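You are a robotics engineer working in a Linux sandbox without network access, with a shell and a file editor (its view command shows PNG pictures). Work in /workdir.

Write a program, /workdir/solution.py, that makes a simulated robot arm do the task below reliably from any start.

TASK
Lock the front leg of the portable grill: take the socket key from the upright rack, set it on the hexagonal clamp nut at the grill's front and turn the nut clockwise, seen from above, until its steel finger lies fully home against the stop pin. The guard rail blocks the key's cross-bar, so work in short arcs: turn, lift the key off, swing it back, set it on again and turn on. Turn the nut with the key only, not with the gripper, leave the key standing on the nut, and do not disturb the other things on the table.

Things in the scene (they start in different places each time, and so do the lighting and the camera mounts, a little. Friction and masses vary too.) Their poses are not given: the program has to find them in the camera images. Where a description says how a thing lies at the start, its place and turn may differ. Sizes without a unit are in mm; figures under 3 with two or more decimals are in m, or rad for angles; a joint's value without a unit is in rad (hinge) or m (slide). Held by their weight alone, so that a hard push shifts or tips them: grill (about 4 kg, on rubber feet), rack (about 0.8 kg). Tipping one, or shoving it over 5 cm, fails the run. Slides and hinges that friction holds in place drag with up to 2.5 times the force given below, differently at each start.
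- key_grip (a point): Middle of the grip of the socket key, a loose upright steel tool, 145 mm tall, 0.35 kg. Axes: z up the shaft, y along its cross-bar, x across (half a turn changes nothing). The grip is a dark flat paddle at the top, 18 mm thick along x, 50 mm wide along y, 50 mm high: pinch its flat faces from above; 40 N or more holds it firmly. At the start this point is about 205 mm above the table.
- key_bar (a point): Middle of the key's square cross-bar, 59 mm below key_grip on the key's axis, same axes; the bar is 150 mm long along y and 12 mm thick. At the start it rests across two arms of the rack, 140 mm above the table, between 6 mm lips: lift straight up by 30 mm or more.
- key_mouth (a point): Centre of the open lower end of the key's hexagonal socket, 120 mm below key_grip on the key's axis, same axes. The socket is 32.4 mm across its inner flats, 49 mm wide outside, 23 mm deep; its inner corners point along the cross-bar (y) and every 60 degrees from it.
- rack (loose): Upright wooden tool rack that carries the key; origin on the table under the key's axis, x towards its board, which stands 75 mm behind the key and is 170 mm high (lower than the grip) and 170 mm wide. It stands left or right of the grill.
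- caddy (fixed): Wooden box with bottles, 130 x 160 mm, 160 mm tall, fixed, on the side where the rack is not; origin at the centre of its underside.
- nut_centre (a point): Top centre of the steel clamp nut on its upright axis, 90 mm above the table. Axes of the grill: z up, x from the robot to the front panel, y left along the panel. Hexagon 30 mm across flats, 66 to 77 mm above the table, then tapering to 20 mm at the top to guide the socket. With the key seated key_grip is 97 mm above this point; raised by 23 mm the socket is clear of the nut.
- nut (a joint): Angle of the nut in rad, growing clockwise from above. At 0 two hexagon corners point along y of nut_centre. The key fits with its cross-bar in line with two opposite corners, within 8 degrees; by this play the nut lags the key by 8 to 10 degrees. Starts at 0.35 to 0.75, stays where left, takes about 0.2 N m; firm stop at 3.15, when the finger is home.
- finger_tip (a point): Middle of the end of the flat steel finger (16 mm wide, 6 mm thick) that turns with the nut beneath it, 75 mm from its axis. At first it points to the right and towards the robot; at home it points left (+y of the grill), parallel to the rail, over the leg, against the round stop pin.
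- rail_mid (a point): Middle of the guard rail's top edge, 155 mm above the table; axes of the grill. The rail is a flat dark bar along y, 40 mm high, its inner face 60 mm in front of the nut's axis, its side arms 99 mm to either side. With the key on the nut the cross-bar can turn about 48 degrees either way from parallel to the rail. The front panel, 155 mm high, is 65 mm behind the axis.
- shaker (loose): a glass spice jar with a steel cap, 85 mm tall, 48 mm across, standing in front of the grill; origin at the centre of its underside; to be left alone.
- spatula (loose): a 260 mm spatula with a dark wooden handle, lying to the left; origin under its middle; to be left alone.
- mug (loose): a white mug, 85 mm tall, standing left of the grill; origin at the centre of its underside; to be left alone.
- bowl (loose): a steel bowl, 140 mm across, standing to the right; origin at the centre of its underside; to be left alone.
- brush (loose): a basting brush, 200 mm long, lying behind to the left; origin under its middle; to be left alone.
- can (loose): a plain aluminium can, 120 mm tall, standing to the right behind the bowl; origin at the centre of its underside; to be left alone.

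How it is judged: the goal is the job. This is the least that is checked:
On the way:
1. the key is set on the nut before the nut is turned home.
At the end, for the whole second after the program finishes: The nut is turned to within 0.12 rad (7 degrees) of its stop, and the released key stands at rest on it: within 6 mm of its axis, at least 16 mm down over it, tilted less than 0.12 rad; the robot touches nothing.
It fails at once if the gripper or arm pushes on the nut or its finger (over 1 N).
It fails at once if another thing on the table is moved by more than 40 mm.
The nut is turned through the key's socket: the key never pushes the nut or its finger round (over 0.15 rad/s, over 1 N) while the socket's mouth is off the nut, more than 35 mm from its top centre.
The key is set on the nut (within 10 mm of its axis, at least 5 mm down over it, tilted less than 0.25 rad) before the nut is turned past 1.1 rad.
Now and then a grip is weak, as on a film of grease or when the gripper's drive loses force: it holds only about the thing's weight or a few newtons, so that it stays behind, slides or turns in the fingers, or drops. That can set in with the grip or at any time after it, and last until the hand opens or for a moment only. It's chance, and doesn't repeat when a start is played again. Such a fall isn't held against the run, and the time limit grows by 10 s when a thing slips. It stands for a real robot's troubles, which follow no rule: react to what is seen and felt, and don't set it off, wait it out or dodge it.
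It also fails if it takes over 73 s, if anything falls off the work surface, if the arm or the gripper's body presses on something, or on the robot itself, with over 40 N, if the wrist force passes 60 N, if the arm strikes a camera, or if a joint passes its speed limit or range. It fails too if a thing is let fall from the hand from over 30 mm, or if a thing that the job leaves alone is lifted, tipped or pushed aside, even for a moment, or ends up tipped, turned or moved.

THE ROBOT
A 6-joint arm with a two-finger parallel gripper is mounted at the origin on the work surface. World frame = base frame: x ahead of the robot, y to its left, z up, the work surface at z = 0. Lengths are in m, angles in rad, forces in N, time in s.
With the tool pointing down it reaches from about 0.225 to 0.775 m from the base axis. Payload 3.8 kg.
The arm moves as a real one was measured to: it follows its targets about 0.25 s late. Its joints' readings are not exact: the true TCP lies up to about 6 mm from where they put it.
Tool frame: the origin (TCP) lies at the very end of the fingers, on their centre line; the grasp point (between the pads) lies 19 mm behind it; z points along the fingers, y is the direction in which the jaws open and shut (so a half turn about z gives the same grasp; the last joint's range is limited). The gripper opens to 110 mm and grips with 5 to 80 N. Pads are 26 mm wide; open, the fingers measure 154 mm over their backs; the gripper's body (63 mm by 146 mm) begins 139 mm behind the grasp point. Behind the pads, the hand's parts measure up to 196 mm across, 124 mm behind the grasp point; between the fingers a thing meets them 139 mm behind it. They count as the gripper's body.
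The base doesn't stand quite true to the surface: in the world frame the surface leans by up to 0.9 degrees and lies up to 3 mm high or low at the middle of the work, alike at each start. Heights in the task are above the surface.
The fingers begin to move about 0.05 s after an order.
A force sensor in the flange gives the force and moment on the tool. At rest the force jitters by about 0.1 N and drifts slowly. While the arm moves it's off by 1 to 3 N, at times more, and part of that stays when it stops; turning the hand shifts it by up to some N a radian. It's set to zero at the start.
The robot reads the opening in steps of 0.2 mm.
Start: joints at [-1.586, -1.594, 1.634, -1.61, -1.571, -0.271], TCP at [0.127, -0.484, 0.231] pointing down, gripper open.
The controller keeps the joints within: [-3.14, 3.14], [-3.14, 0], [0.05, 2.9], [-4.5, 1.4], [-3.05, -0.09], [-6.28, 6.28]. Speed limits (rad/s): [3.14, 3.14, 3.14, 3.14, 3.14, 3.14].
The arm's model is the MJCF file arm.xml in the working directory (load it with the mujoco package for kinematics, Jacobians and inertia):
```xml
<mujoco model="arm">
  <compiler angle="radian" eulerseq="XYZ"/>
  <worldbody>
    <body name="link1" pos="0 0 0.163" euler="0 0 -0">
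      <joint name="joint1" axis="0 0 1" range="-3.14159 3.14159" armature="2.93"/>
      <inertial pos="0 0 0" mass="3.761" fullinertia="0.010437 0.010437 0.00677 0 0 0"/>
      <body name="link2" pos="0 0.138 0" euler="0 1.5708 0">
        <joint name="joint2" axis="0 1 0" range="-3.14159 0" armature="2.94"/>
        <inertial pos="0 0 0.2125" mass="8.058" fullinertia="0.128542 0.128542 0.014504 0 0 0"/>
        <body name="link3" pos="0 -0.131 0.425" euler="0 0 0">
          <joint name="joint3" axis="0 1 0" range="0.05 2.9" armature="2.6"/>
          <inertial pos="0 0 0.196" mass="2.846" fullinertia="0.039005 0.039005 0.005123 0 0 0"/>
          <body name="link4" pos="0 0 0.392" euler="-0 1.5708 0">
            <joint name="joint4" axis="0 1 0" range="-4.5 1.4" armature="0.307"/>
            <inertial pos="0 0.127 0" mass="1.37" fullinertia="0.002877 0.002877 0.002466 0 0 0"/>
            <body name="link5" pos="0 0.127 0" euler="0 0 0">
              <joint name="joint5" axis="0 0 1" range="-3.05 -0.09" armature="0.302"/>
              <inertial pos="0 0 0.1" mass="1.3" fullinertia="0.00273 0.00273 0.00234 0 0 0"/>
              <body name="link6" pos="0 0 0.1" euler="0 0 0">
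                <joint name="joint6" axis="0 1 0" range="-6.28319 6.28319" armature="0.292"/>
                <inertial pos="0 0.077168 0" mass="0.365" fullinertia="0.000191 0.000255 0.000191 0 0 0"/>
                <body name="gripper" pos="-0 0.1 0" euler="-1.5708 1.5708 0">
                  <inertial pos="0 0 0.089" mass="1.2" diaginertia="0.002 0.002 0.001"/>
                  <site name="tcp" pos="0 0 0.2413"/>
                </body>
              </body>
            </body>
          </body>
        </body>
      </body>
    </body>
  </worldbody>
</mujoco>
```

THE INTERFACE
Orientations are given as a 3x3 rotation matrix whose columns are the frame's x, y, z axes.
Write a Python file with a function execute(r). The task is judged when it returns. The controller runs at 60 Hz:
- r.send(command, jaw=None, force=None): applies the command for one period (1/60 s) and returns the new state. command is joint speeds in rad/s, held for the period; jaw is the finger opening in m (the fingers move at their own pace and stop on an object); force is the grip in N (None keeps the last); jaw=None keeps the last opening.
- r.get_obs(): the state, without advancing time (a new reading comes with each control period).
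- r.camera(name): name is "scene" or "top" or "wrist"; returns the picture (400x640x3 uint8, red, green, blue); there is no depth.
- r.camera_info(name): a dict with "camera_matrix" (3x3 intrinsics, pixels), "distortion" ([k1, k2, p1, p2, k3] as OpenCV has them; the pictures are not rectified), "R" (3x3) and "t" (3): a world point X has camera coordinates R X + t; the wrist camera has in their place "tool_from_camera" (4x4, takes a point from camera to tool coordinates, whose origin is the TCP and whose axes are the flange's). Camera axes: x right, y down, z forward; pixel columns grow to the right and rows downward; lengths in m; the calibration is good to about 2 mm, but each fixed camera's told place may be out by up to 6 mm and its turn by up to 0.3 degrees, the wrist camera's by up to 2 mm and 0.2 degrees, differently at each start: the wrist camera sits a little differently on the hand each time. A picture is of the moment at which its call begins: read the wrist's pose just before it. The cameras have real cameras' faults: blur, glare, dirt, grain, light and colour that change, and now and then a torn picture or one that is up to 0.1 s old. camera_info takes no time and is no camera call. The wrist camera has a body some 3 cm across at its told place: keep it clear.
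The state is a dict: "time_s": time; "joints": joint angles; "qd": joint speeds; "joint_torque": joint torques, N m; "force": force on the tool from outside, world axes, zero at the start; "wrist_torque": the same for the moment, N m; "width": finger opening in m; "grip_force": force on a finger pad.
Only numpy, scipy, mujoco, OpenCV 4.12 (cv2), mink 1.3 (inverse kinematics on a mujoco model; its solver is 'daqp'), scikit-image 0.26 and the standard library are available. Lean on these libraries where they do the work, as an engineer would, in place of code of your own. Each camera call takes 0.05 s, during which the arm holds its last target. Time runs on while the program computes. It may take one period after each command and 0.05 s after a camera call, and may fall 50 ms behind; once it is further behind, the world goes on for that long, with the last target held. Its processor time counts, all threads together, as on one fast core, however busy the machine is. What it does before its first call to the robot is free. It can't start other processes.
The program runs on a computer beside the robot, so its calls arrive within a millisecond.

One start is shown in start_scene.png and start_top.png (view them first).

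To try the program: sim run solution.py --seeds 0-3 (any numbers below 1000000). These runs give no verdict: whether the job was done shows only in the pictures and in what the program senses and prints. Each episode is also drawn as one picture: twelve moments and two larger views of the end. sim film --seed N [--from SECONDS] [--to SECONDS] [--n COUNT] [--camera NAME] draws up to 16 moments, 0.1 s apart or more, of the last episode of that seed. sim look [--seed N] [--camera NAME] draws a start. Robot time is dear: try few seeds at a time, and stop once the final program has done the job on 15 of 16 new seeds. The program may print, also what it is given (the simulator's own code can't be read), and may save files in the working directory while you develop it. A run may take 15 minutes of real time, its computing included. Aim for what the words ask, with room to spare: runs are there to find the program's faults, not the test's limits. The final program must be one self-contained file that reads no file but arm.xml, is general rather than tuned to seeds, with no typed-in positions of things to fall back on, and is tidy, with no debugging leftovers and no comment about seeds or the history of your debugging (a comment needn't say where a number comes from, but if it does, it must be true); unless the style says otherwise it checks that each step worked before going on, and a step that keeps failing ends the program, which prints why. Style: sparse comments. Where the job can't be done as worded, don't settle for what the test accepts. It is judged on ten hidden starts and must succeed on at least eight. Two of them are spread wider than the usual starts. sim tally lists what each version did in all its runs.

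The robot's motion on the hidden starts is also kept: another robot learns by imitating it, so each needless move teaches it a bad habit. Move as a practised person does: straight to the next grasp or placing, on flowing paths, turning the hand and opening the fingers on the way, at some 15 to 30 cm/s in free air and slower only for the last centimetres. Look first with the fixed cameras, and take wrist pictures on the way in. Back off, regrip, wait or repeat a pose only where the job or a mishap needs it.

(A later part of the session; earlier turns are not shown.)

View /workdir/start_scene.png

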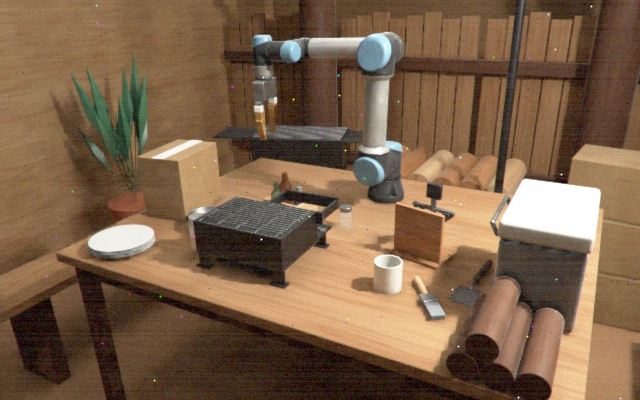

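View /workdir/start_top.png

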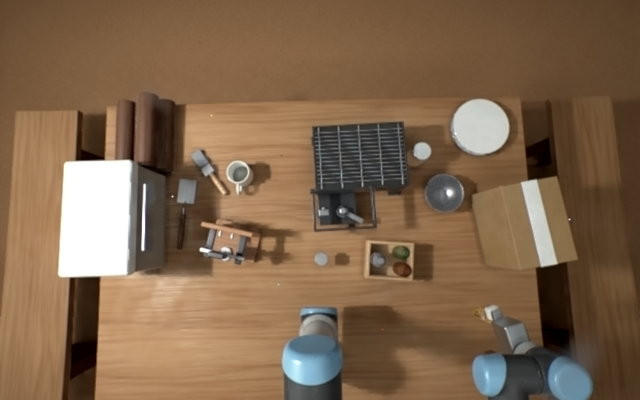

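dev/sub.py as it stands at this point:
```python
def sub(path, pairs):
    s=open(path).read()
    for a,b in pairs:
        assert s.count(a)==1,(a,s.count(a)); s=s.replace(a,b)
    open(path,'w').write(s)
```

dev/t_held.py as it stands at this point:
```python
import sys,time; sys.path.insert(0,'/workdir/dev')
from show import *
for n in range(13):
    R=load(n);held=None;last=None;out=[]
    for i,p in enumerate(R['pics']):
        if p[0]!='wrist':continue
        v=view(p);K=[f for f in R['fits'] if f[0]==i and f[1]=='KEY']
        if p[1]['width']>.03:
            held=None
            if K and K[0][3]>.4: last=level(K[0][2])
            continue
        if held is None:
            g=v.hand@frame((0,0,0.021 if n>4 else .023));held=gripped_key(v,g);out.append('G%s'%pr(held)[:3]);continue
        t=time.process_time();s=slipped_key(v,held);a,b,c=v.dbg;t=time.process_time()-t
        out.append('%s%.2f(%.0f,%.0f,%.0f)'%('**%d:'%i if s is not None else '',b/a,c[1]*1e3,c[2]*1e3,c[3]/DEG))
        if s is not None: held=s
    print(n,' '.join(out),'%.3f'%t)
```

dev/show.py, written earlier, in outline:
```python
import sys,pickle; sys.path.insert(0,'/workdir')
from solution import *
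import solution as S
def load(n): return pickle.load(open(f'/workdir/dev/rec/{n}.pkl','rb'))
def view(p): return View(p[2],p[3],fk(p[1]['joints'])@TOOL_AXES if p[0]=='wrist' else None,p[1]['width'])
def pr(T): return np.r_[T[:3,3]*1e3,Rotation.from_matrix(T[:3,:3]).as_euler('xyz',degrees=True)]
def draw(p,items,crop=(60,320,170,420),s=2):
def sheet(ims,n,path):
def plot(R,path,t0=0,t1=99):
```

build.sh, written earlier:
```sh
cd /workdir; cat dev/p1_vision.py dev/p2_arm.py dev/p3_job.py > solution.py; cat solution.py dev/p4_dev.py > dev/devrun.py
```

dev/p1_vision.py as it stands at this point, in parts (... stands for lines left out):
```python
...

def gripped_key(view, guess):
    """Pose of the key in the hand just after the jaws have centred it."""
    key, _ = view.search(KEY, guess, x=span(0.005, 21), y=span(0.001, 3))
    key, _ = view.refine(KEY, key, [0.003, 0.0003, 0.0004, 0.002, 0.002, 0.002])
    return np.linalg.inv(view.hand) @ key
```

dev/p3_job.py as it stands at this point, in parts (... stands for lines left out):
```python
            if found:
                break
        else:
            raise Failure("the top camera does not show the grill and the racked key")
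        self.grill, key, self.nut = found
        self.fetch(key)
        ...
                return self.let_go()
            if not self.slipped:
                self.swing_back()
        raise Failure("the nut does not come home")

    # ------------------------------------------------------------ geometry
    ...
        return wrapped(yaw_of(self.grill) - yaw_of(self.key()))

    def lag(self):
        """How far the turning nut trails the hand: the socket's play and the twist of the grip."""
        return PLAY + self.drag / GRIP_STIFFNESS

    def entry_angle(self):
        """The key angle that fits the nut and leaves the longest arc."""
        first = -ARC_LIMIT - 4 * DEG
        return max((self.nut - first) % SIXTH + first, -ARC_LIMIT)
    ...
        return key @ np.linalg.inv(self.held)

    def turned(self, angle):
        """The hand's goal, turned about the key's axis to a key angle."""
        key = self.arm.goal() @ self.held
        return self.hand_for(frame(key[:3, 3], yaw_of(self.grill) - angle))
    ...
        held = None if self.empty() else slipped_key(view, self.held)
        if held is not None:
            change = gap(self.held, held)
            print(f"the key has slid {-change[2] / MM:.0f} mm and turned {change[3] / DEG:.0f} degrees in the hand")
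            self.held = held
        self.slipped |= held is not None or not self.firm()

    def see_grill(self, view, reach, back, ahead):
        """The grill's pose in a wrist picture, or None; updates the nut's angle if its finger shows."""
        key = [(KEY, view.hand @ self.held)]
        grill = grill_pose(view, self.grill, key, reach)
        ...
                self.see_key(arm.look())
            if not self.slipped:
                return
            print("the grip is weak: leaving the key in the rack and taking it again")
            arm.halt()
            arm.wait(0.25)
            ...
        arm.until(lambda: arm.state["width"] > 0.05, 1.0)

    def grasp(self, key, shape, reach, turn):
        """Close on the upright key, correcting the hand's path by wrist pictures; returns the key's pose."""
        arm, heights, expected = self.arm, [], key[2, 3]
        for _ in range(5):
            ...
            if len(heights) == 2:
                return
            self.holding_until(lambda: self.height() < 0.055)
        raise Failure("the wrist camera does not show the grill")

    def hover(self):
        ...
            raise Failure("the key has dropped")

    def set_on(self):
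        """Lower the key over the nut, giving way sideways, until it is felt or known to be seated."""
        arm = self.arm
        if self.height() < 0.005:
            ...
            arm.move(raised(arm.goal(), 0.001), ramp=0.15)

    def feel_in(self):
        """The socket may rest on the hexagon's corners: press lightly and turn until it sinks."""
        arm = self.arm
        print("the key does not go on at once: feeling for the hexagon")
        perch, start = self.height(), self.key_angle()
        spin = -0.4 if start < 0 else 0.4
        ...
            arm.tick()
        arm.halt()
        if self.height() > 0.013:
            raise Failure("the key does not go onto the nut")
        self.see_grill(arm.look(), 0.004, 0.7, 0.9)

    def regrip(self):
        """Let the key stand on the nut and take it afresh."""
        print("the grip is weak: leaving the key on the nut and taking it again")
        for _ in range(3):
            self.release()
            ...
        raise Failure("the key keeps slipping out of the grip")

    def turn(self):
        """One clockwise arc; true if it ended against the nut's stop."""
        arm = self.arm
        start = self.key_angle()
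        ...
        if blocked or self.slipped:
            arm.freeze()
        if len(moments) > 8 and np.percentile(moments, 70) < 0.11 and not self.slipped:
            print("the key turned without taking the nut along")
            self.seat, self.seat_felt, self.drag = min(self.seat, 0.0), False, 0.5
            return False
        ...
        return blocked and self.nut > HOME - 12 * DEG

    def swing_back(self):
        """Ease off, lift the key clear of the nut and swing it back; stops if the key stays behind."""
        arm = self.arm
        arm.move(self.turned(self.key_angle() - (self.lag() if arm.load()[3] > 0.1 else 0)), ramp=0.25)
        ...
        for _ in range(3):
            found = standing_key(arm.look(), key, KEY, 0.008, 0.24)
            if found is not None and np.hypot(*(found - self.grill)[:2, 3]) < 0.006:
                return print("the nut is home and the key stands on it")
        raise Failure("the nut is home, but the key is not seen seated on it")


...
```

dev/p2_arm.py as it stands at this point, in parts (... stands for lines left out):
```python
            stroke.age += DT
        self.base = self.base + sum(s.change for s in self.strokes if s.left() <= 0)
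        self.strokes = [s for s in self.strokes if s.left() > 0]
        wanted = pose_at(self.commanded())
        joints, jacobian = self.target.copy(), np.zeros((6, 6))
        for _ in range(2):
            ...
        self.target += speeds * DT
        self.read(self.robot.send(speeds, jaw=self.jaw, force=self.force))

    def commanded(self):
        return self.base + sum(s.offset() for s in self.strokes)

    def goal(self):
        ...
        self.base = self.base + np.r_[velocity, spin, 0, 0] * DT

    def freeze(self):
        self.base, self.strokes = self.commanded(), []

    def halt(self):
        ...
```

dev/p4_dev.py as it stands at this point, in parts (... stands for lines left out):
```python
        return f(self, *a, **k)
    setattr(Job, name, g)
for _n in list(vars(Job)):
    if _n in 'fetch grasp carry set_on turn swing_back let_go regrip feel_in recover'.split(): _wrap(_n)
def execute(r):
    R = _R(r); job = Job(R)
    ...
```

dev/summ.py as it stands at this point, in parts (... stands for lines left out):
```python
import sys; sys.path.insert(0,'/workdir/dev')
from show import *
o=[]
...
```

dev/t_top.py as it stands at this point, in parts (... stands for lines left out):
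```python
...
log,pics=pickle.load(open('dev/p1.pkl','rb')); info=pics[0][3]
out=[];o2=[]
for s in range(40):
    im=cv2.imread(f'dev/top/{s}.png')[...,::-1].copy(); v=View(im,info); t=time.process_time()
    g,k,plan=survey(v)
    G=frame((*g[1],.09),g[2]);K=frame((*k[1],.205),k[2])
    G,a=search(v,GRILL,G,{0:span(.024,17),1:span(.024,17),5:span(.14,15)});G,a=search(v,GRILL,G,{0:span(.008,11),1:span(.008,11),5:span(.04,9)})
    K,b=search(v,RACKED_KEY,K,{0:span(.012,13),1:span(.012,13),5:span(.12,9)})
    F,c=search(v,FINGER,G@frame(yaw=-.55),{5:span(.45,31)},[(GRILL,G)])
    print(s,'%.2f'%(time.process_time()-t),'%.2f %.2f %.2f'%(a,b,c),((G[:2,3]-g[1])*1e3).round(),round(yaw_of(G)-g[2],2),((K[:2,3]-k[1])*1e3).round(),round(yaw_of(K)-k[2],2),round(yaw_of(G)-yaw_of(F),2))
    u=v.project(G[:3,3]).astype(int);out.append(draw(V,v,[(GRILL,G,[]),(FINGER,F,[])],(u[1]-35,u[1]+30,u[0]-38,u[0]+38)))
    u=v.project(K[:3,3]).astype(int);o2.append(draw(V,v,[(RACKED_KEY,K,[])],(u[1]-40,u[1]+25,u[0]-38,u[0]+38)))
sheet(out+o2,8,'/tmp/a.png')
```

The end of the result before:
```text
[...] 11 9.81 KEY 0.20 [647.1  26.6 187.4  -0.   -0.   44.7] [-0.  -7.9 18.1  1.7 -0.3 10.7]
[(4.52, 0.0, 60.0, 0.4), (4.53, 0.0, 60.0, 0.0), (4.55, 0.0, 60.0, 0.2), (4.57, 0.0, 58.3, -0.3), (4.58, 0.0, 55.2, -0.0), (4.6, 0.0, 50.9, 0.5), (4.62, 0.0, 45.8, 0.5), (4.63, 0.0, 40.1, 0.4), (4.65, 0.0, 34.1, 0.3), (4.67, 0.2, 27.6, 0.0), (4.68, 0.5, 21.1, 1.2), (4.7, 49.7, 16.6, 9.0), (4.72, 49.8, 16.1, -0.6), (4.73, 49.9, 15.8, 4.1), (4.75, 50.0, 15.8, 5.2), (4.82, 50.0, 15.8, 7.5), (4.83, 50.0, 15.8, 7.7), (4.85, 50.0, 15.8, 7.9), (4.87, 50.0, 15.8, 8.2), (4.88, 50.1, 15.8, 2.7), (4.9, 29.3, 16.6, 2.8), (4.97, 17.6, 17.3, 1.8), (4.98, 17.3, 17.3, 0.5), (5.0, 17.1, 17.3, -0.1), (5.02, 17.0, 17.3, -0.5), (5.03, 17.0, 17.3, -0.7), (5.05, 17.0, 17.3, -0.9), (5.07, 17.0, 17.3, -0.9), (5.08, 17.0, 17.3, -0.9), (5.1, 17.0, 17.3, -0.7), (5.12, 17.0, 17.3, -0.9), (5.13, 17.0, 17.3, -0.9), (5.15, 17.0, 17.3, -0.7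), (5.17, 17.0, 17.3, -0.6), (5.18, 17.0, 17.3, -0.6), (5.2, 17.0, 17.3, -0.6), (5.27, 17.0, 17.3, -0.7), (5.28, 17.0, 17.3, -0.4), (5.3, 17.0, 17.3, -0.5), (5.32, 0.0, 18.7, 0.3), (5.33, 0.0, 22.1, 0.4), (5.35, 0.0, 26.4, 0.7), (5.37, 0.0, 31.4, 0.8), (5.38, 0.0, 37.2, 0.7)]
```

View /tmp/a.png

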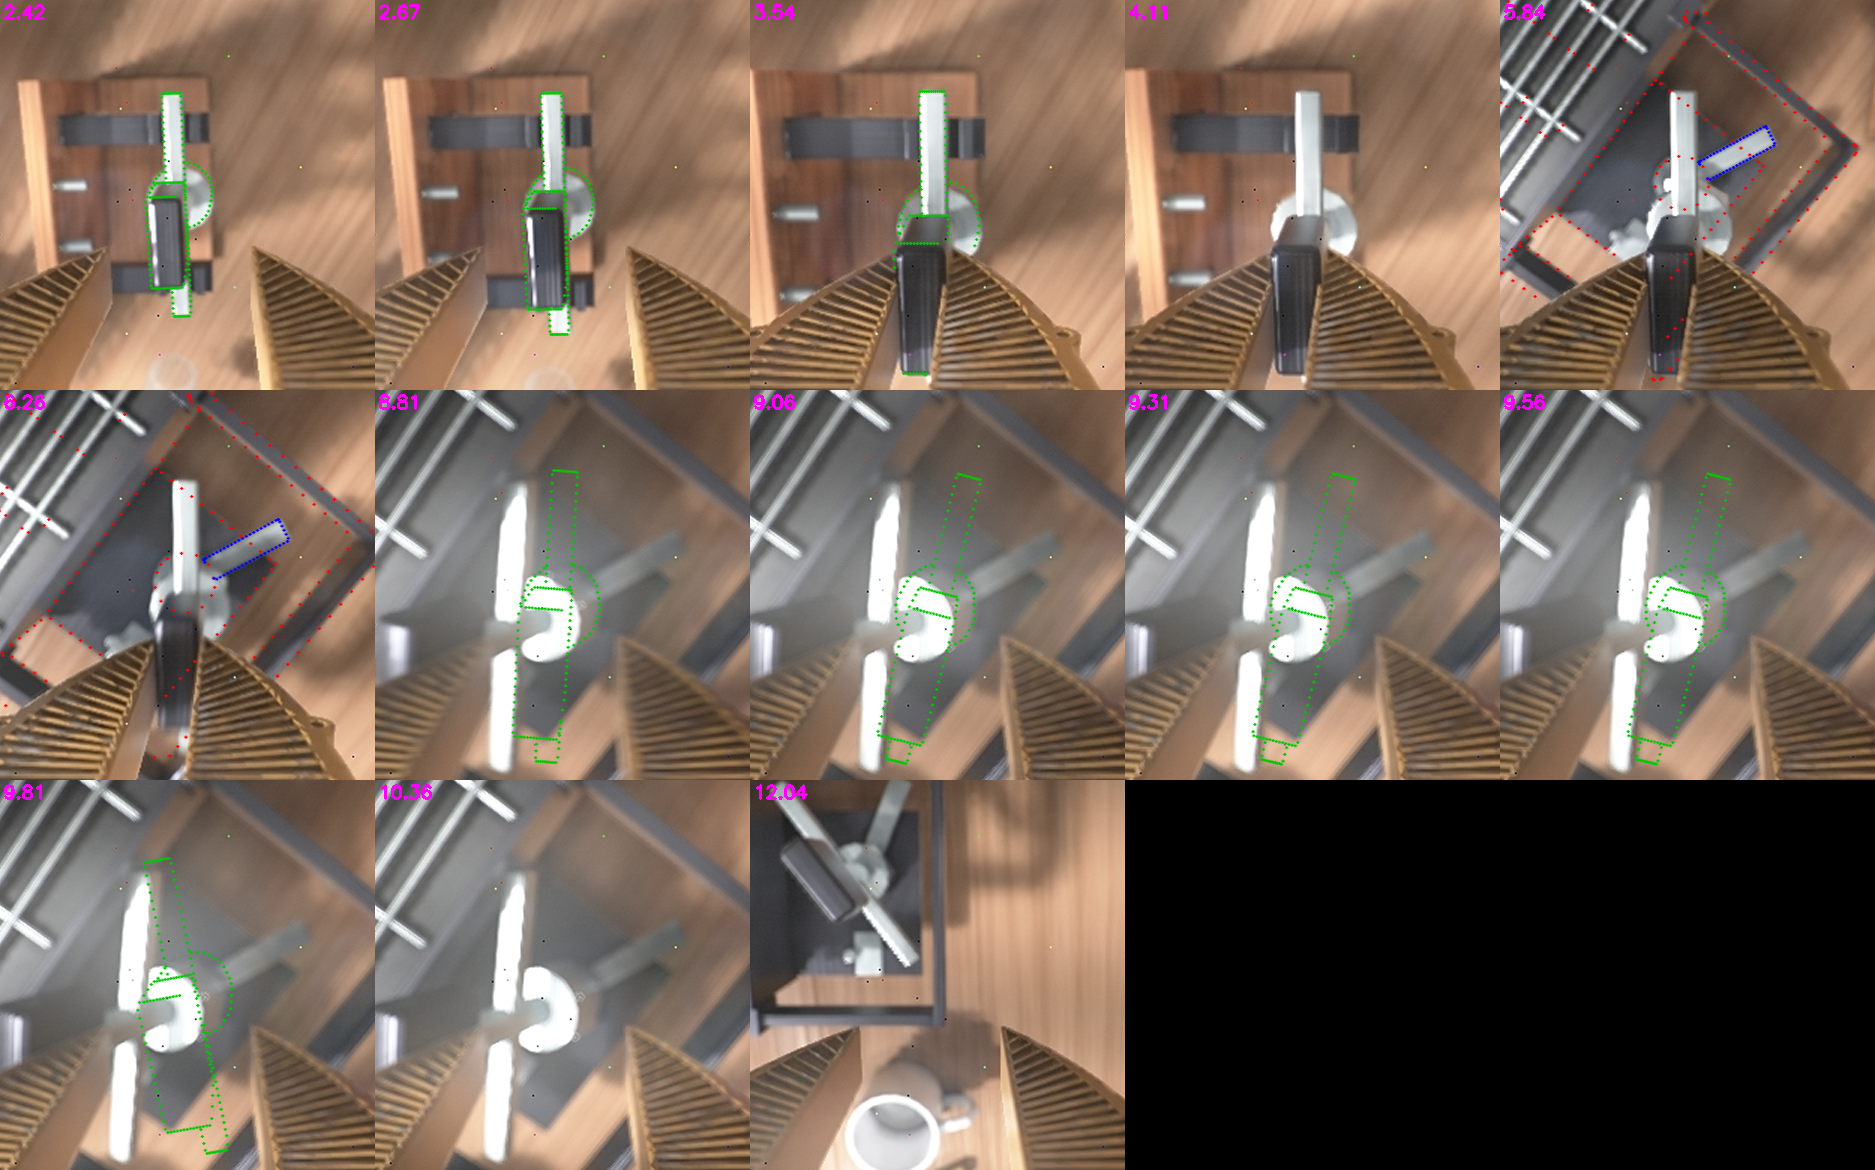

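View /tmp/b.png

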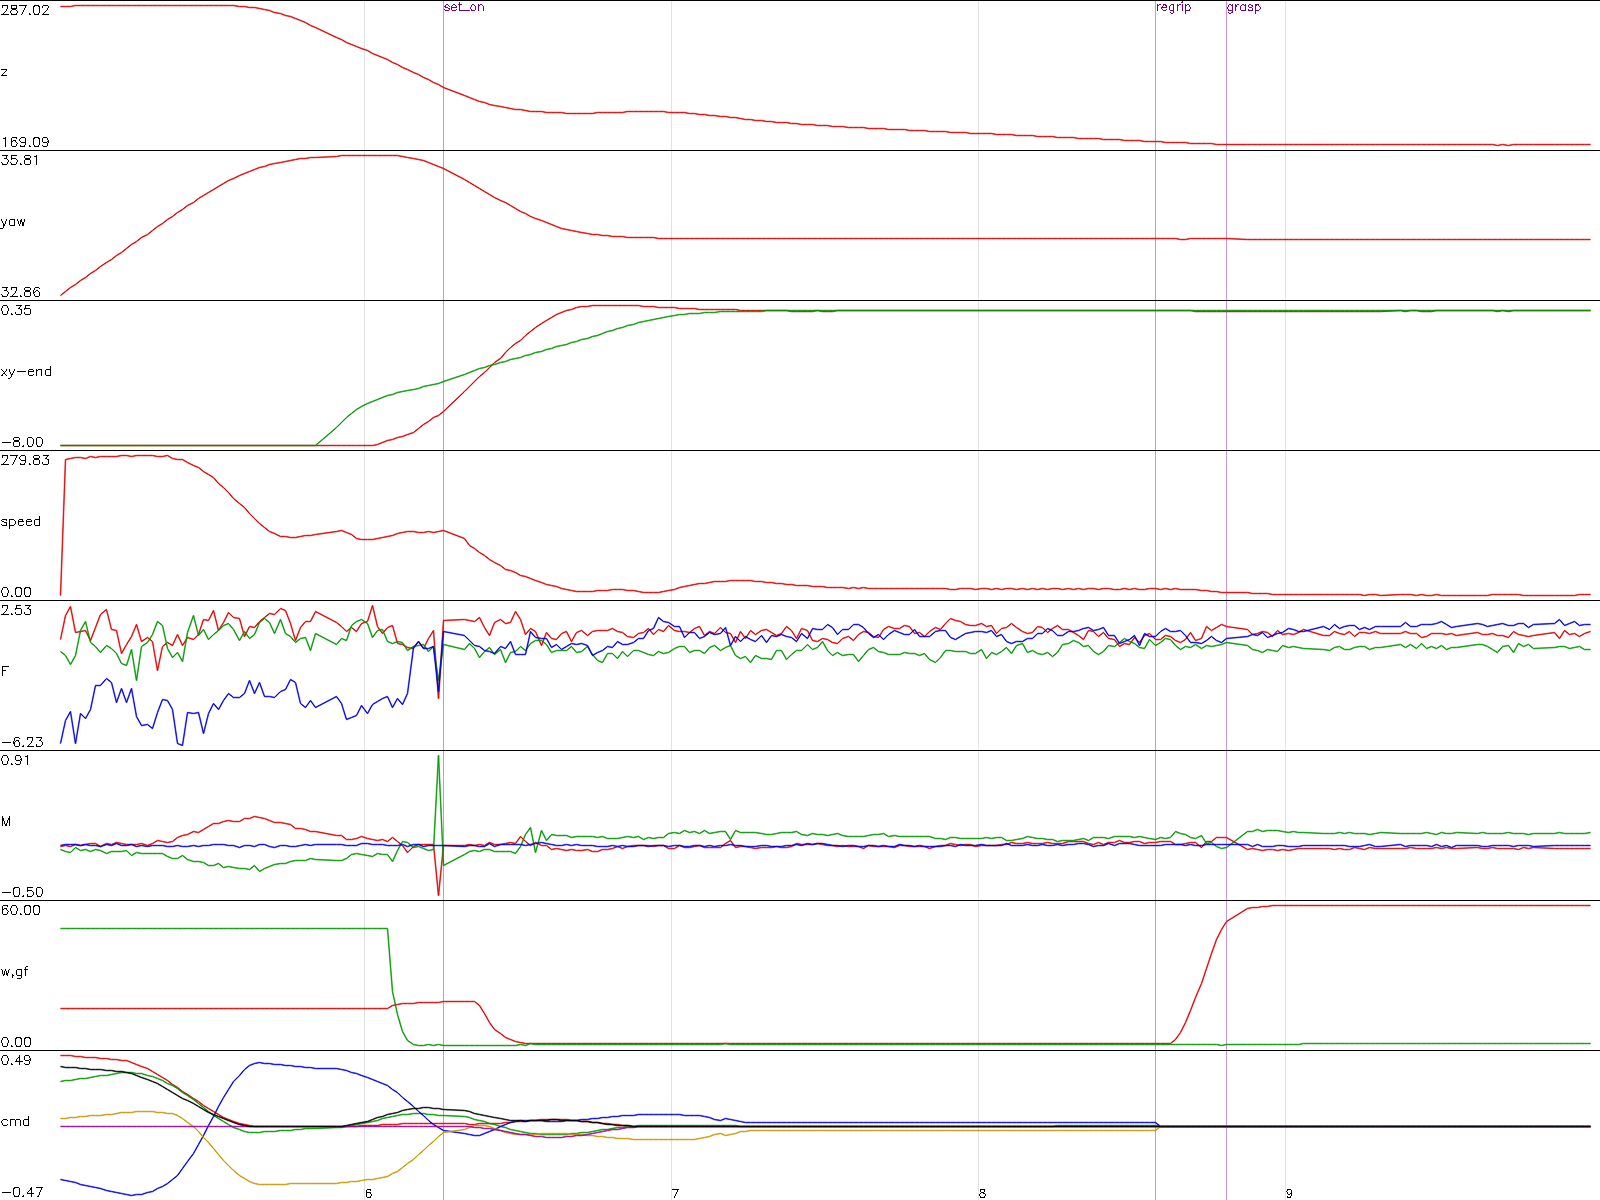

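```bash
cd /workdir; python - <<'E'
import sys; sys.path.insert(0,'dev')
from sub import sub
sub('dev/p1_vision.py',[("x=span(0.005, 21), y=span(0.001, 3))","x=span(0.005, 21), y=span(0.004, 17))")])
E
cat > dev/p3_job.py <<'E'


# ---------------------------------------------------------------- the job

HELD = frame((0, 0, 0.021))
SEAT_HEIGHT = 0.091  # of the seated key's grip over the nut, as the fitted outlines place the two
LIFT_OFF = 0.028
CARRY_HEIGHT = 0.308
GRIP_FORCE, FULL_FORCE, OPENING = 50.0, 80.0, 0.06
HOME, SIXTH = 3.15, 60 * DEG
PLAY, GRIP_STIFFNESS, MOST_DRAG = 10 * DEG, 4.0, 0.5
ARC_LIMIT = 41 * DEG


class Job:
    def __init__(self, robot):
        self.arm = Arm(robot)
        self.held, self.slipped = HELD, False
        self.seat, self.seat_felt = 0.0, False
        self.drag = MOST_DRAG
        self.grill, self.racked, self.nut = self.find_things()

    def run(self):
        self.reach_rack()
        for _ in range(4):
            if self.take_key() and self.carry():
                break
        else:
            raise Failure("the key keeps slipping out of the grip at the rack")
        for _ in range(12):
            self.set_on()
            if self.slipped:
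                self.regrip()
            elif self.turn():
                return self.let_go()
            elif not self.slipped:
                self.swing_back()
        raise Failure("the nut does not come home")

    # ------------------------------------------------------------ geometry

    def key(self):
        return self.arm.hand @ self.held

    def key_angle(self):
        return wrapped(yaw_of(self.grill) - yaw_of(self.key()))

    def lag(self):
        """How far the turning nut trails the hand: the socket's play and the twist of the grip."""
        return PLAY + self.drag / GRIP_STIFFNESS

    def entry_angle(self):
        """The key angle that fits the nut and leaves the longest arc."""
        first = -ARC_LIMIT - 4 * DEG
        return max((self.nut - first) % SIXTH + first, -ARC_LIMIT)

    def key_on_nut(self, angle, height=0.0):
        return self.grill @ frame((0, 0, SEAT_HEIGHT + self.seat + height), -angle)

    def hand_for(self, key):
        return key @ np.linalg.inv(self.held)

    def turned(self, angle):
        """The hand's goal, turned about the key's axis to a key angle."""
        key = self.arm.goal() @ self.held
        return self.hand_for(frame(key[:3, 3], yaw_of(self.grill) - angle))

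    def height(self, hand=None):
        """Height of the key over its seat on the nut."""
        key = self.key() if hand is None else hand @ self.held
        return key[2, 3] - self.key_on_nut(0)[2, 3]

    # ------------------------------------------------------------ sensing

    def find_things(self):
        for _ in range(4):
            found = survey(self.arm.look("top"))
            if found:
                return found
        raise Failure("the top camera does not show the grill and the racked key")

    def firm(self):
        return 0.012 < self.arm.state["width"] < 0.021 and self.arm.state["grip_force"] > 0.7 * GRIP_FORCE

    def empty(self):
        return self.arm.state["width"] < 0.012

    def see_key(self, view):
        held = None if self.empty() else slipped_key(view, self.held)
        if held is not None:
            change = gap(self.held, held)
            print(f"the key has slid {-change[2] / MM:.0f} mm and turned {change[3] / DEG:.0f} degrees in the hand")
            self.held = held
        self.slipped |= held is not None or not self.firm()

    def see_grill(self, view, reach, back, ahead):
        """The grill's pose in a wrist picture, or None; updates the nut's angle if its finger shows."""
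        key = [(KEY, view.hand @ self.held)]
        grill = grill_pose(view, self.grill, key, reach)
        if grill is not None:
            for low, high in ((0.13, 0.13), (back, ahead)):
                angle = nut_angle(view, grill, key, self.nut - low, min(self.nut + high, HOME + 0.1))
                if angle is not None:
                    self.nut = angle
                    break
        return grill

    # ------------------------------------------------------------ gripping

    def grasp(self, key, shape, reach, turn):
        """Close on the upright key, correcting the hand's path by wrist pictures; returns the key's pose."""
        arm, heights, expected = self.arm, [], key[2, 3]
        for _ in range(5):
            found = standing_key(arm.look(), key, shape, reach, turn)
            if found is not None:
                # An old picture taken on the way down makes things seem too low, never too high.
                heights.append(np.clip(found[2, 3], expected - 0.005, expected + 0.009))
                key = frame((*found[:2, 3], max(heights)), yaw_of(found))
                arm.move(key @ np.linalg.inv(HELD), speed=0.15, ramp=0.2)
            if len(heights) == 2:
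                break
            arm.wait(0.2)
        if not heights:
            raise Failure("the key is not seen standing upright where it can be pinched")
        arm.until(lambda: arm.near(0.004))
        arm.jaw, arm.force = 0.0, GRIP_FORCE
        arm.until(self.firm, 0.6)
        arm.wait(0.08)
        view = arm.look()
        self.held, self.slipped = gripped_key(view, frame(key[:3, 3], yaw_of(view.hand))), not self.firm()
        return level(view.hand @ self.held)

    def release(self):
        arm = self.arm
        arm.jaw = OPENING
        arm.until(lambda: arm.state["width"] > 0.05, 1.0)

    def look_over(self, key):
        """After a drop: get the fingers out of the key's way and over the place where it may stand."""
        arm = self.arm
        print("the key has left the hand")
        arm.halt()
        above = raised(key, 0.06)
        rise = arm.move(raised(arm.hand, max(above[2, 3] - arm.hand[2, 3], 0)), speed=0.18, ramp=0.25)
        self.release()
        arm.until(lambda: rise.left() < 0.1)
        arm.move(above)
        arm.until(arm.near)

    def holding_until(self, done):
        """Go on moving, squeezing harder if the grip weakens; false if the key drops."""
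        while not done() and not self.empty():
            if not self.firm():
                self.slipped, self.arm.force = True, FULL_FORCE
            self.arm.tick()
        self.slipped |= self.empty()
        return not self.empty()

    def regrip(self):
        """Let the key stand on the nut and take it afresh."""
        print("the grip is weak: leaving the key on the nut and taking it again")
        arm, angle, dropped = self.arm, self.key_angle(), self.empty()
        if dropped:
            self.look_over(self.key_on_nut(angle))
            grill = grill_pose(arm.look(), self.grill, [(KEY, self.key_on_nut(angle))], 0.02)
            self.grill = self.grill if grill is None else level(grill)
        self.release()
        self.grasp(self.key_on_nut(angle), KEY, 0.008, 0.24)
        if self.height() < 0.005:
            self.seat, self.seat_felt = self.seat + self.height(), True
        arm.move(raised(arm.goal(), 0.001), ramp=0.15)
        self.see_grill(arm.look(), 0.004, 1.1, 0.3)

    # ------------------------------------------------------------ fetching

    def reach_rack(self):
        arm = self.arm
        grasp = self.hand_for(self.racked)
        above = raised(grasp, 0.108)
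        arm.jaw = OPENING
        arm.move(raised(arm.hand, above[2, 3] - arm.hand[2, 3]), speed=0.18, ramp=0.3)
        travel = arm.move(above, ramp=0.45)
        arm.until(lambda: travel.left() < 0.3)
        arm.move(grasp, speed=0.15)
        arm.until(lambda: arm.over(grasp, 0.006))

    def take_key(self):
        """Grasp the key and start lifting it; if it does not come along firmly, leave it in the rack."""
        arm = self.arm
        key = self.racked = self.grasp(self.racked, RACKED_KEY, 0.02, 0.0)
        if not self.slipped:
            start = arm.hand[2, 3]
            arm.move(raised(arm.goal(), CARRY_HEIGHT - key[2, 3]), speed=0.17)
            arm.until(lambda: arm.hand[2, 3] > start + 0.02 or not self.firm())
            self.see_key(arm.look())
        if not self.slipped:
            return True
        print("the grip is weak: leaving the key in the rack and taking it again")
        arm.halt()
        if self.key()[2, 3] > key[2, 3] + 0.005 or arm.hand[2, 3] > key[2, 3] - 0.015:
            arm.wait(0.25)
            self.see_key(arm.look())
        if not self.empty() and self.key()[2, 3] > key[2, 3] + 0.005:
            arm.tare()
            arm.move(self.hand_for(key), speed=0.04, ramp=0.2)
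            arm.until(lambda: arm.near(0.002) or arm.load()[2] > 5)
            arm.halt()
        self.release()
        return False

    def carry(self):
        """Bring the key over the nut; false if it fell back into the rack."""
        arm = self.arm
        travel = arm.move(self.hand_for(self.key_on_nut(self.entry_angle(), self.height(arm.goal()))), ramp=0.45)
        if self.holding_until(lambda: travel.left() < 0.3):
            self.hover()
        if self.holding_until(lambda: arm.over(arm.goal(), 0.005)):
            self.aim()
        elif arm.over(self.racked, 0.06):
            self.look_over(self.racked)
            return False
        elif not arm.over(self.grill, 0.06):
            arm.halt()
            arm.wait(0.4)
            raise Failure("the key dropped between the rack and the nut and cannot be pinched from above")
        return True

    def hover(self):
        self.arm.move(self.hand_for(self.key_on_nut(self.entry_angle(), LIFT_OFF + 0.002)), speed=0.15, ramp=0.3)

    def aim(self):
        """On the way down, correct the path until two wrist pictures agree on where the nut is."""
        seen = []
        for _ in range(8):
            view = self.arm.look()
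            self.see_key(view)
            grill = self.see_grill(view, 0.02, 0.35, 0.35)
            if grill is not None:
                agreeing = [g for g in seen if np.hypot(*(g - grill)[:2, 3]) < 0.005]
                self.grill = frame((*grill[:2, 3], max(g[2, 3] for g in [grill, *agreeing])), yaw_of(grill))
                seen.append(grill)
            self.hover()
            if grill is not None and agreeing:
                return
            self.arm.wait(0.1)
            if not self.holding_until(lambda: self.height() < 0.055):
                return
        raise Failure("the wrist camera does not show the grill")

    # ------------------------------------------------------------ turning

    def set_on(self):
        """Lower the key over the nut, giving way sideways, until it is felt or known to be seated."""
        arm = self.arm
        if self.height() < 0.005 or not self.holding_until(lambda: self.height(arm.aimed()) < LIFT_OFF + 0.006):
            return
        arm.tare()
        known = self.seat_felt and not self.slipped
        end = 0.001 if known else 0.004
        fall = arm.move(raised(arm.goal(), end - self.height(arm.goal())), speed=0.04, ramp=0.2)
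        touched = False
        while not touched and not self.empty() and self.height() > (0.003 if known else -0.01):
            arm.give_way()
            if not known and fall.left() < 0.1:
                arm.shift(np.array([0, 0, -0.014]))
            arm.tick()
            touched = arm.load()[2] > 5
        self.slipped |= not self.firm()
        if touched:
            arm.halt()
        if touched and self.height() > (0.0045 if known else 0.0065):
            self.see_key(arm.look())
            if self.height() > 0.0045:
                self.feel_in()
                known = False
        if not known and not self.slipped:
            self.seat, self.seat_felt = self.seat + self.height(), True
        if touched:
            arm.move(raised(arm.goal(), 0.001), ramp=0.15)

    def feel_in(self):
        """The socket may rest on the hexagon's corners: press lightly and turn until it sinks."""
        arm = self.arm
        print("the key does not go on at once: feeling for the hexagon")
        perch, start = self.height(), self.key_angle()
        way = 1 if start < 0 else -1
        heights, turning = deque(maxlen=20), True
        for _ in range(420):
            push, angle = arm.load()[2], self.key_angle()
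            heights.append(self.height())
            turning &= heights[-1] > perch - 0.003 and abs(angle - start) < SIXTH and way * angle < ARC_LIMIT - 8 * DEG
            if not turning and (push > 3 and np.ptp(heights) < 0.0005 or heights[-1] < -0.01):
                break
            arm.give_way()
            arm.shift(np.array([0, 0, np.clip(0.0012 * (push - 7), -0.012, 0.02)]), -0.4 * way * turning)
            arm.tick()
        arm.halt()
        if self.height() > 0.013:
            raise Failure("the key does not go onto the nut")
        self.see_grill(arm.look(), 0.004, 0.7, 0.9)

    def turn(self):
        """One clockwise arc; true if it ended against the nut's stop."""
        arm = self.arm
        start = self.key_angle()
        offset = round((self.nut - start) / SIXTH) * SIXTH
        stop = HOME + self.lag() - offset
        last = stop < ARC_LIMIT - 10 * DEG
        if not last and start > ARC_LIMIT - 22 * DEG:
            return False
        arc = arm.move(self.turned(max(stop - 9 * DEG, start) if last else ARC_LIMIT), turn=1.1, ramp=0.3)
        moments, creeping, blocked = [], False, False
        while self.firm() and not blocked and not (arm.near(0.01, 2 * DEG) and creeping == last):
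            if last and not creeping and arc.left() < 0.25:
                arm.move(self.turned(min(stop + 18 * DEG, ARC_LIMIT)), turn=0.25, ramp=0.25)
                creeping = True
            arm.give_way()
            arm.tick()
            moment = arm.load()[3]
            if self.key_angle() > start + 22 * DEG:
                moments.append(moment)
            if len(moments) > 8:
                self.drag = np.clip(np.percentile(moments[-50:], 30), 0.1, MOST_DRAG + 0.15)
            blocked = moment > self.drag + (0.2 if last else 0.6)
        self.slipped = not self.firm()
        if blocked or self.slipped:
            arm.freeze()
        elif len(moments) > 8 and np.percentile(moments, 70) < 0.11:
            print("the key turned without taking the nut along")
            self.seat, self.seat_felt, self.drag = min(self.seat, 0.0), False, MOST_DRAG
            return False
        self.nut = max(self.nut, self.key_angle() + offset - self.lag())
        return blocked and not self.slipped and self.nut > HOME - 12 * DEG

    def swing_back(self):
        """Ease off, lift the key clear of the nut and swing it back; stops if the key stays behind."""
        arm = self.arm
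        arm.move(self.turned(self.key_angle() - (self.lag() if arm.load()[3] > 0.08 else 0)), ramp=0.25)
        arm.wait(0.12)
        arm.move(raised(arm.goal(), LIFT_OFF), speed=0.12, ramp=0.22)
        arm.until(lambda: self.height() > 0.009)
        view = arm.look()
        self.see_key(view)
        self.see_grill(view, 0.004, 1.2, 0.13)
        if not self.slipped:
            arm.move(self.hand_for(self.key_on_nut(self.entry_angle(), LIFT_OFF)), turn=1.8, ramp=0.3)
            dragging = min(arm.load()[3], 0) - 0.16
            arm.until(lambda: arm.near(0.01, 12 * DEG) or arm.load()[3] < dragging)
            if arm.load()[3] < dragging:
                self.slipped = True
                arm.halt()
            self.see_key(arm.look())
        if self.slipped:
            arm.until(arm.near)
            self.see_key(arm.look())

    def let_go(self):
        """Untwist the grip so that the key does not spring back, then open, rise and check."""
        arm = self.arm
        arm.move(self.turned(self.key_angle() - (self.drag + 0.3) / GRIP_STIFFNESS - 3 * DEG), ramp=0.2)
        arm.until(lambda: arm.near(0.01, 3 * DEG))
        key = self.key()
        self.release()
        arm.move(raised(arm.goal(), 0.08), speed=0.18)
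        arm.until(lambda: arm.near(0.003))
        for _ in range(3):
            found = standing_key(arm.look(), key, KEY, 0.008, 0.24)
            if found is not None and np.hypot(*(found - self.grill)[:2, 3]) < 0.006:
                print("the nut is home and the key stands on it")
                return
        raise Failure("the nut is home, but the key is not seen seated on it")


def execute(r):
    try:
        Job(r).run()
    except Failure as failure:
        print("stopped:", failure)
E
python - <<'E'
import sys; sys.path.insert(0,'dev')
from sub import sub
sub('dev/p2_arm.py',[("        wanted = pose_at(self.commanded())","        wanted = self.aimed()"),
("""    def commanded(self):
        return self.base + sum(s.change * s.share() for s in self.strokes)""".replace("s.change * s.share()","s.offset()"),"""    def aimed(self):
        return pose_at(self.base + sum(s.offset() for s in self.strokes))"""),
("self.commanded(), []","coordinates(self.aimed()), []")])
sub('dev/p4_dev.py',[("'fetch grasp","'reach_rack look_over grasp")])
E
sed -i "s/'fetch'/'reach_rack'/" dev/summ.py; sh dev/build.sh
sed -i 's/; *a,b,c=v.dbg;t=time.process_time()-t//; s/out.append(.%s%.2f.*$/out.append("**%d"%i if s is not None else ".")/; s/range(13)/range(17)/; s/,.%.3f.%t//' dev/t_held.py; OMP_NUM_THREADS=1 python dev/t_held.py
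for s in $(seq 41 90); do p=$(sim look --seed $((s+500)) --camera top | awk '{print $2}'); mv $p dev/top/$s.png; done
cat > dev/t_top.py <<'E'
import sys,time; sys.path.insert(0,'/workdir/dev')
from show import *
info=load(0)['pics'][0][3];o=[]
for s in range(91):
    im=cv2.imread(f'dev/top/{s}.png')[...,::-1].copy();v=View(im,info);plan=plan_view(v,.15);L=[]
    g,k,n=survey(v)
    for sc,x,y,yaw in matches(plan,RACK_PATTERN,span(1.1,19),4):
        key=frame((x,y,.2),yaw)
        for r,t in((.014,.15),(.006,.06)):key,fit=v.search(RACKED_KEY,key,x=span(r,13),y=span(r,13),yaw=span(t,9))
        L.append((round(float(sc+2*fit),2),round(float(sc),2)))
    S_=sorted(L)[::-1]
    if S_[0][0]-S_[1][0]<.4 or L[0]!=S_[0]: print(s,L)
    if s>40:
        u=v.project(g[:3,3]).astype(int);o.append(draw(('top',dict(time_s=s,width=0),im,info),[('GRILL',g),('FINGER',g@frame(yaw=-n))],(u[1]-35,u[1]+30,u[0]-38,u[0]+38),2))
        u=v.project(k[:3,3]).astype(int);o.append(draw(('top',dict(time_s=s,width=0),im,info),[('RACKED_KEY',k)],(u[1]-40,u[1]+25,u[0]-38,u[0]+38),2))
sheet(o,10,'/tmp/a.png')
E
OMP_NUM_THREADS=1 python dev/t_top.py
```

View /tmp/a.png

```text
0 G[ 0.4 -1.1 22.9] . . . . . . . . . . . . . .
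1 G[ 0.3 -1.  23. ] . . . . . . .
2 G[ 0.3 -2.9 23. ] . . . . . . .
3 G[ 2.4 -1.  23. ] . . . . . . .
4 G[-0.1 -2.1 22.9] . G[ 0.3 -1.1 23. ] . . . . . . .
5 G[-0.1 -1.1 20.8] . . . . . . .
6 G[ 0.4 -0.5 21. ] . . . . . . .
7 G[ 0.4  0.2 21. ] . . . . . . .
8 G[-0.5 -0.6 21. ] . . . . . . .
9 G[ 0.7 -1.1 21. ] . . . . . . .
10 G[ 0.1 -1.  21. ] . . . . . . .
11 G[ 0.  -1.7 20.9] **4 . G[ 1.  0. 21.] . . . **12 **13 . G[ 1.2 -0.5 21. ] . . . G[ 0.5  1.5 21.1] . . .
12 G[ 1. -1. 21.] . **5 . G[ 1.1  0.1 21. ] . . . . **14 . G[ 1.2  0.4 20.9] . . .
13 G[ 1.6 -0.6 20.9] . .
14 G[ 0.5  0.  21. ] . .
15 G[ 3.3 -0.2 21. ] . . G[ 3.2 -0.1 21. ] . **10
16 G[ 1.7  0.1 21.1] . . **6
1 [(1.46, 0.59), (1.14, 0.47), (1.15, 0.44), (0.99, 0.43)]
5 [(1.59, 0.63), (1.17, 0.44), (1.26, 0.42), (1.1, 0.41)]
11 [(1.4, 0.47), (1.06, 0.43), (1.13, 0.43), (0.66, 0.42)]
12 [(1.62, 0.72), (1.02, 0.43), (1.12, 0.42), (1.27, 0.38)]
13 [(1.48, 0.69), (1.06, 0.44), (0.97, 0.43), (1.11, 0.41)]
15 [(1.7, 0.64), (1.32, 0.47), (1.13, 0.45), (1.06, 0.41)]
18 [(1.73, 0.65), (1.12, 0.43), (1.13, 0.41), (1.36, 0.39)]
20 [(1.55, 0.61), (1.08, 0.45), (1.2, 0.42), (1.13, 0.41)]
32 [(1.36, 0.49), (0.91, 0.49), (0.97, 0.42), (0.86, 0.41)]
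38 [(1.59, 0.59), (1.4, 0.47), (1.25, 0.41), (1.06, 0.4)]
45 [(1.22, 0.59), (0.87, 0.48), (0.9, 0.43), (0.94, 0.39)]
49 [(1.43, 0.56), (1.03, 0.4), (1.06, 0.4), (1.09, 0.4)]
50 [(1.49, 0.53), (1.11, 0.49), (1.18, 0.42), (1.05, 0.42)]
53 [(1.22, 0.48), (0.88, 0.45), (0.91, 0.44), (0.88, 0.42)]
61 [(1.51, 0.58), (1.15, 0.51), (0.91, 0.43), (0.92, 0.42)]
62 [(1.06, 0.45), (1.46, 0.42), (0.95, 0.42), (1.1, 0.4)]
67 [(1.48, 0.66), (1.14, 0.42), (1.05, 0.41), (0.82, 0.4)]
87 [(1.4, 0.76), (1.08, 0.46), (0.84, 0.43), (0.97, 0.43)]
```

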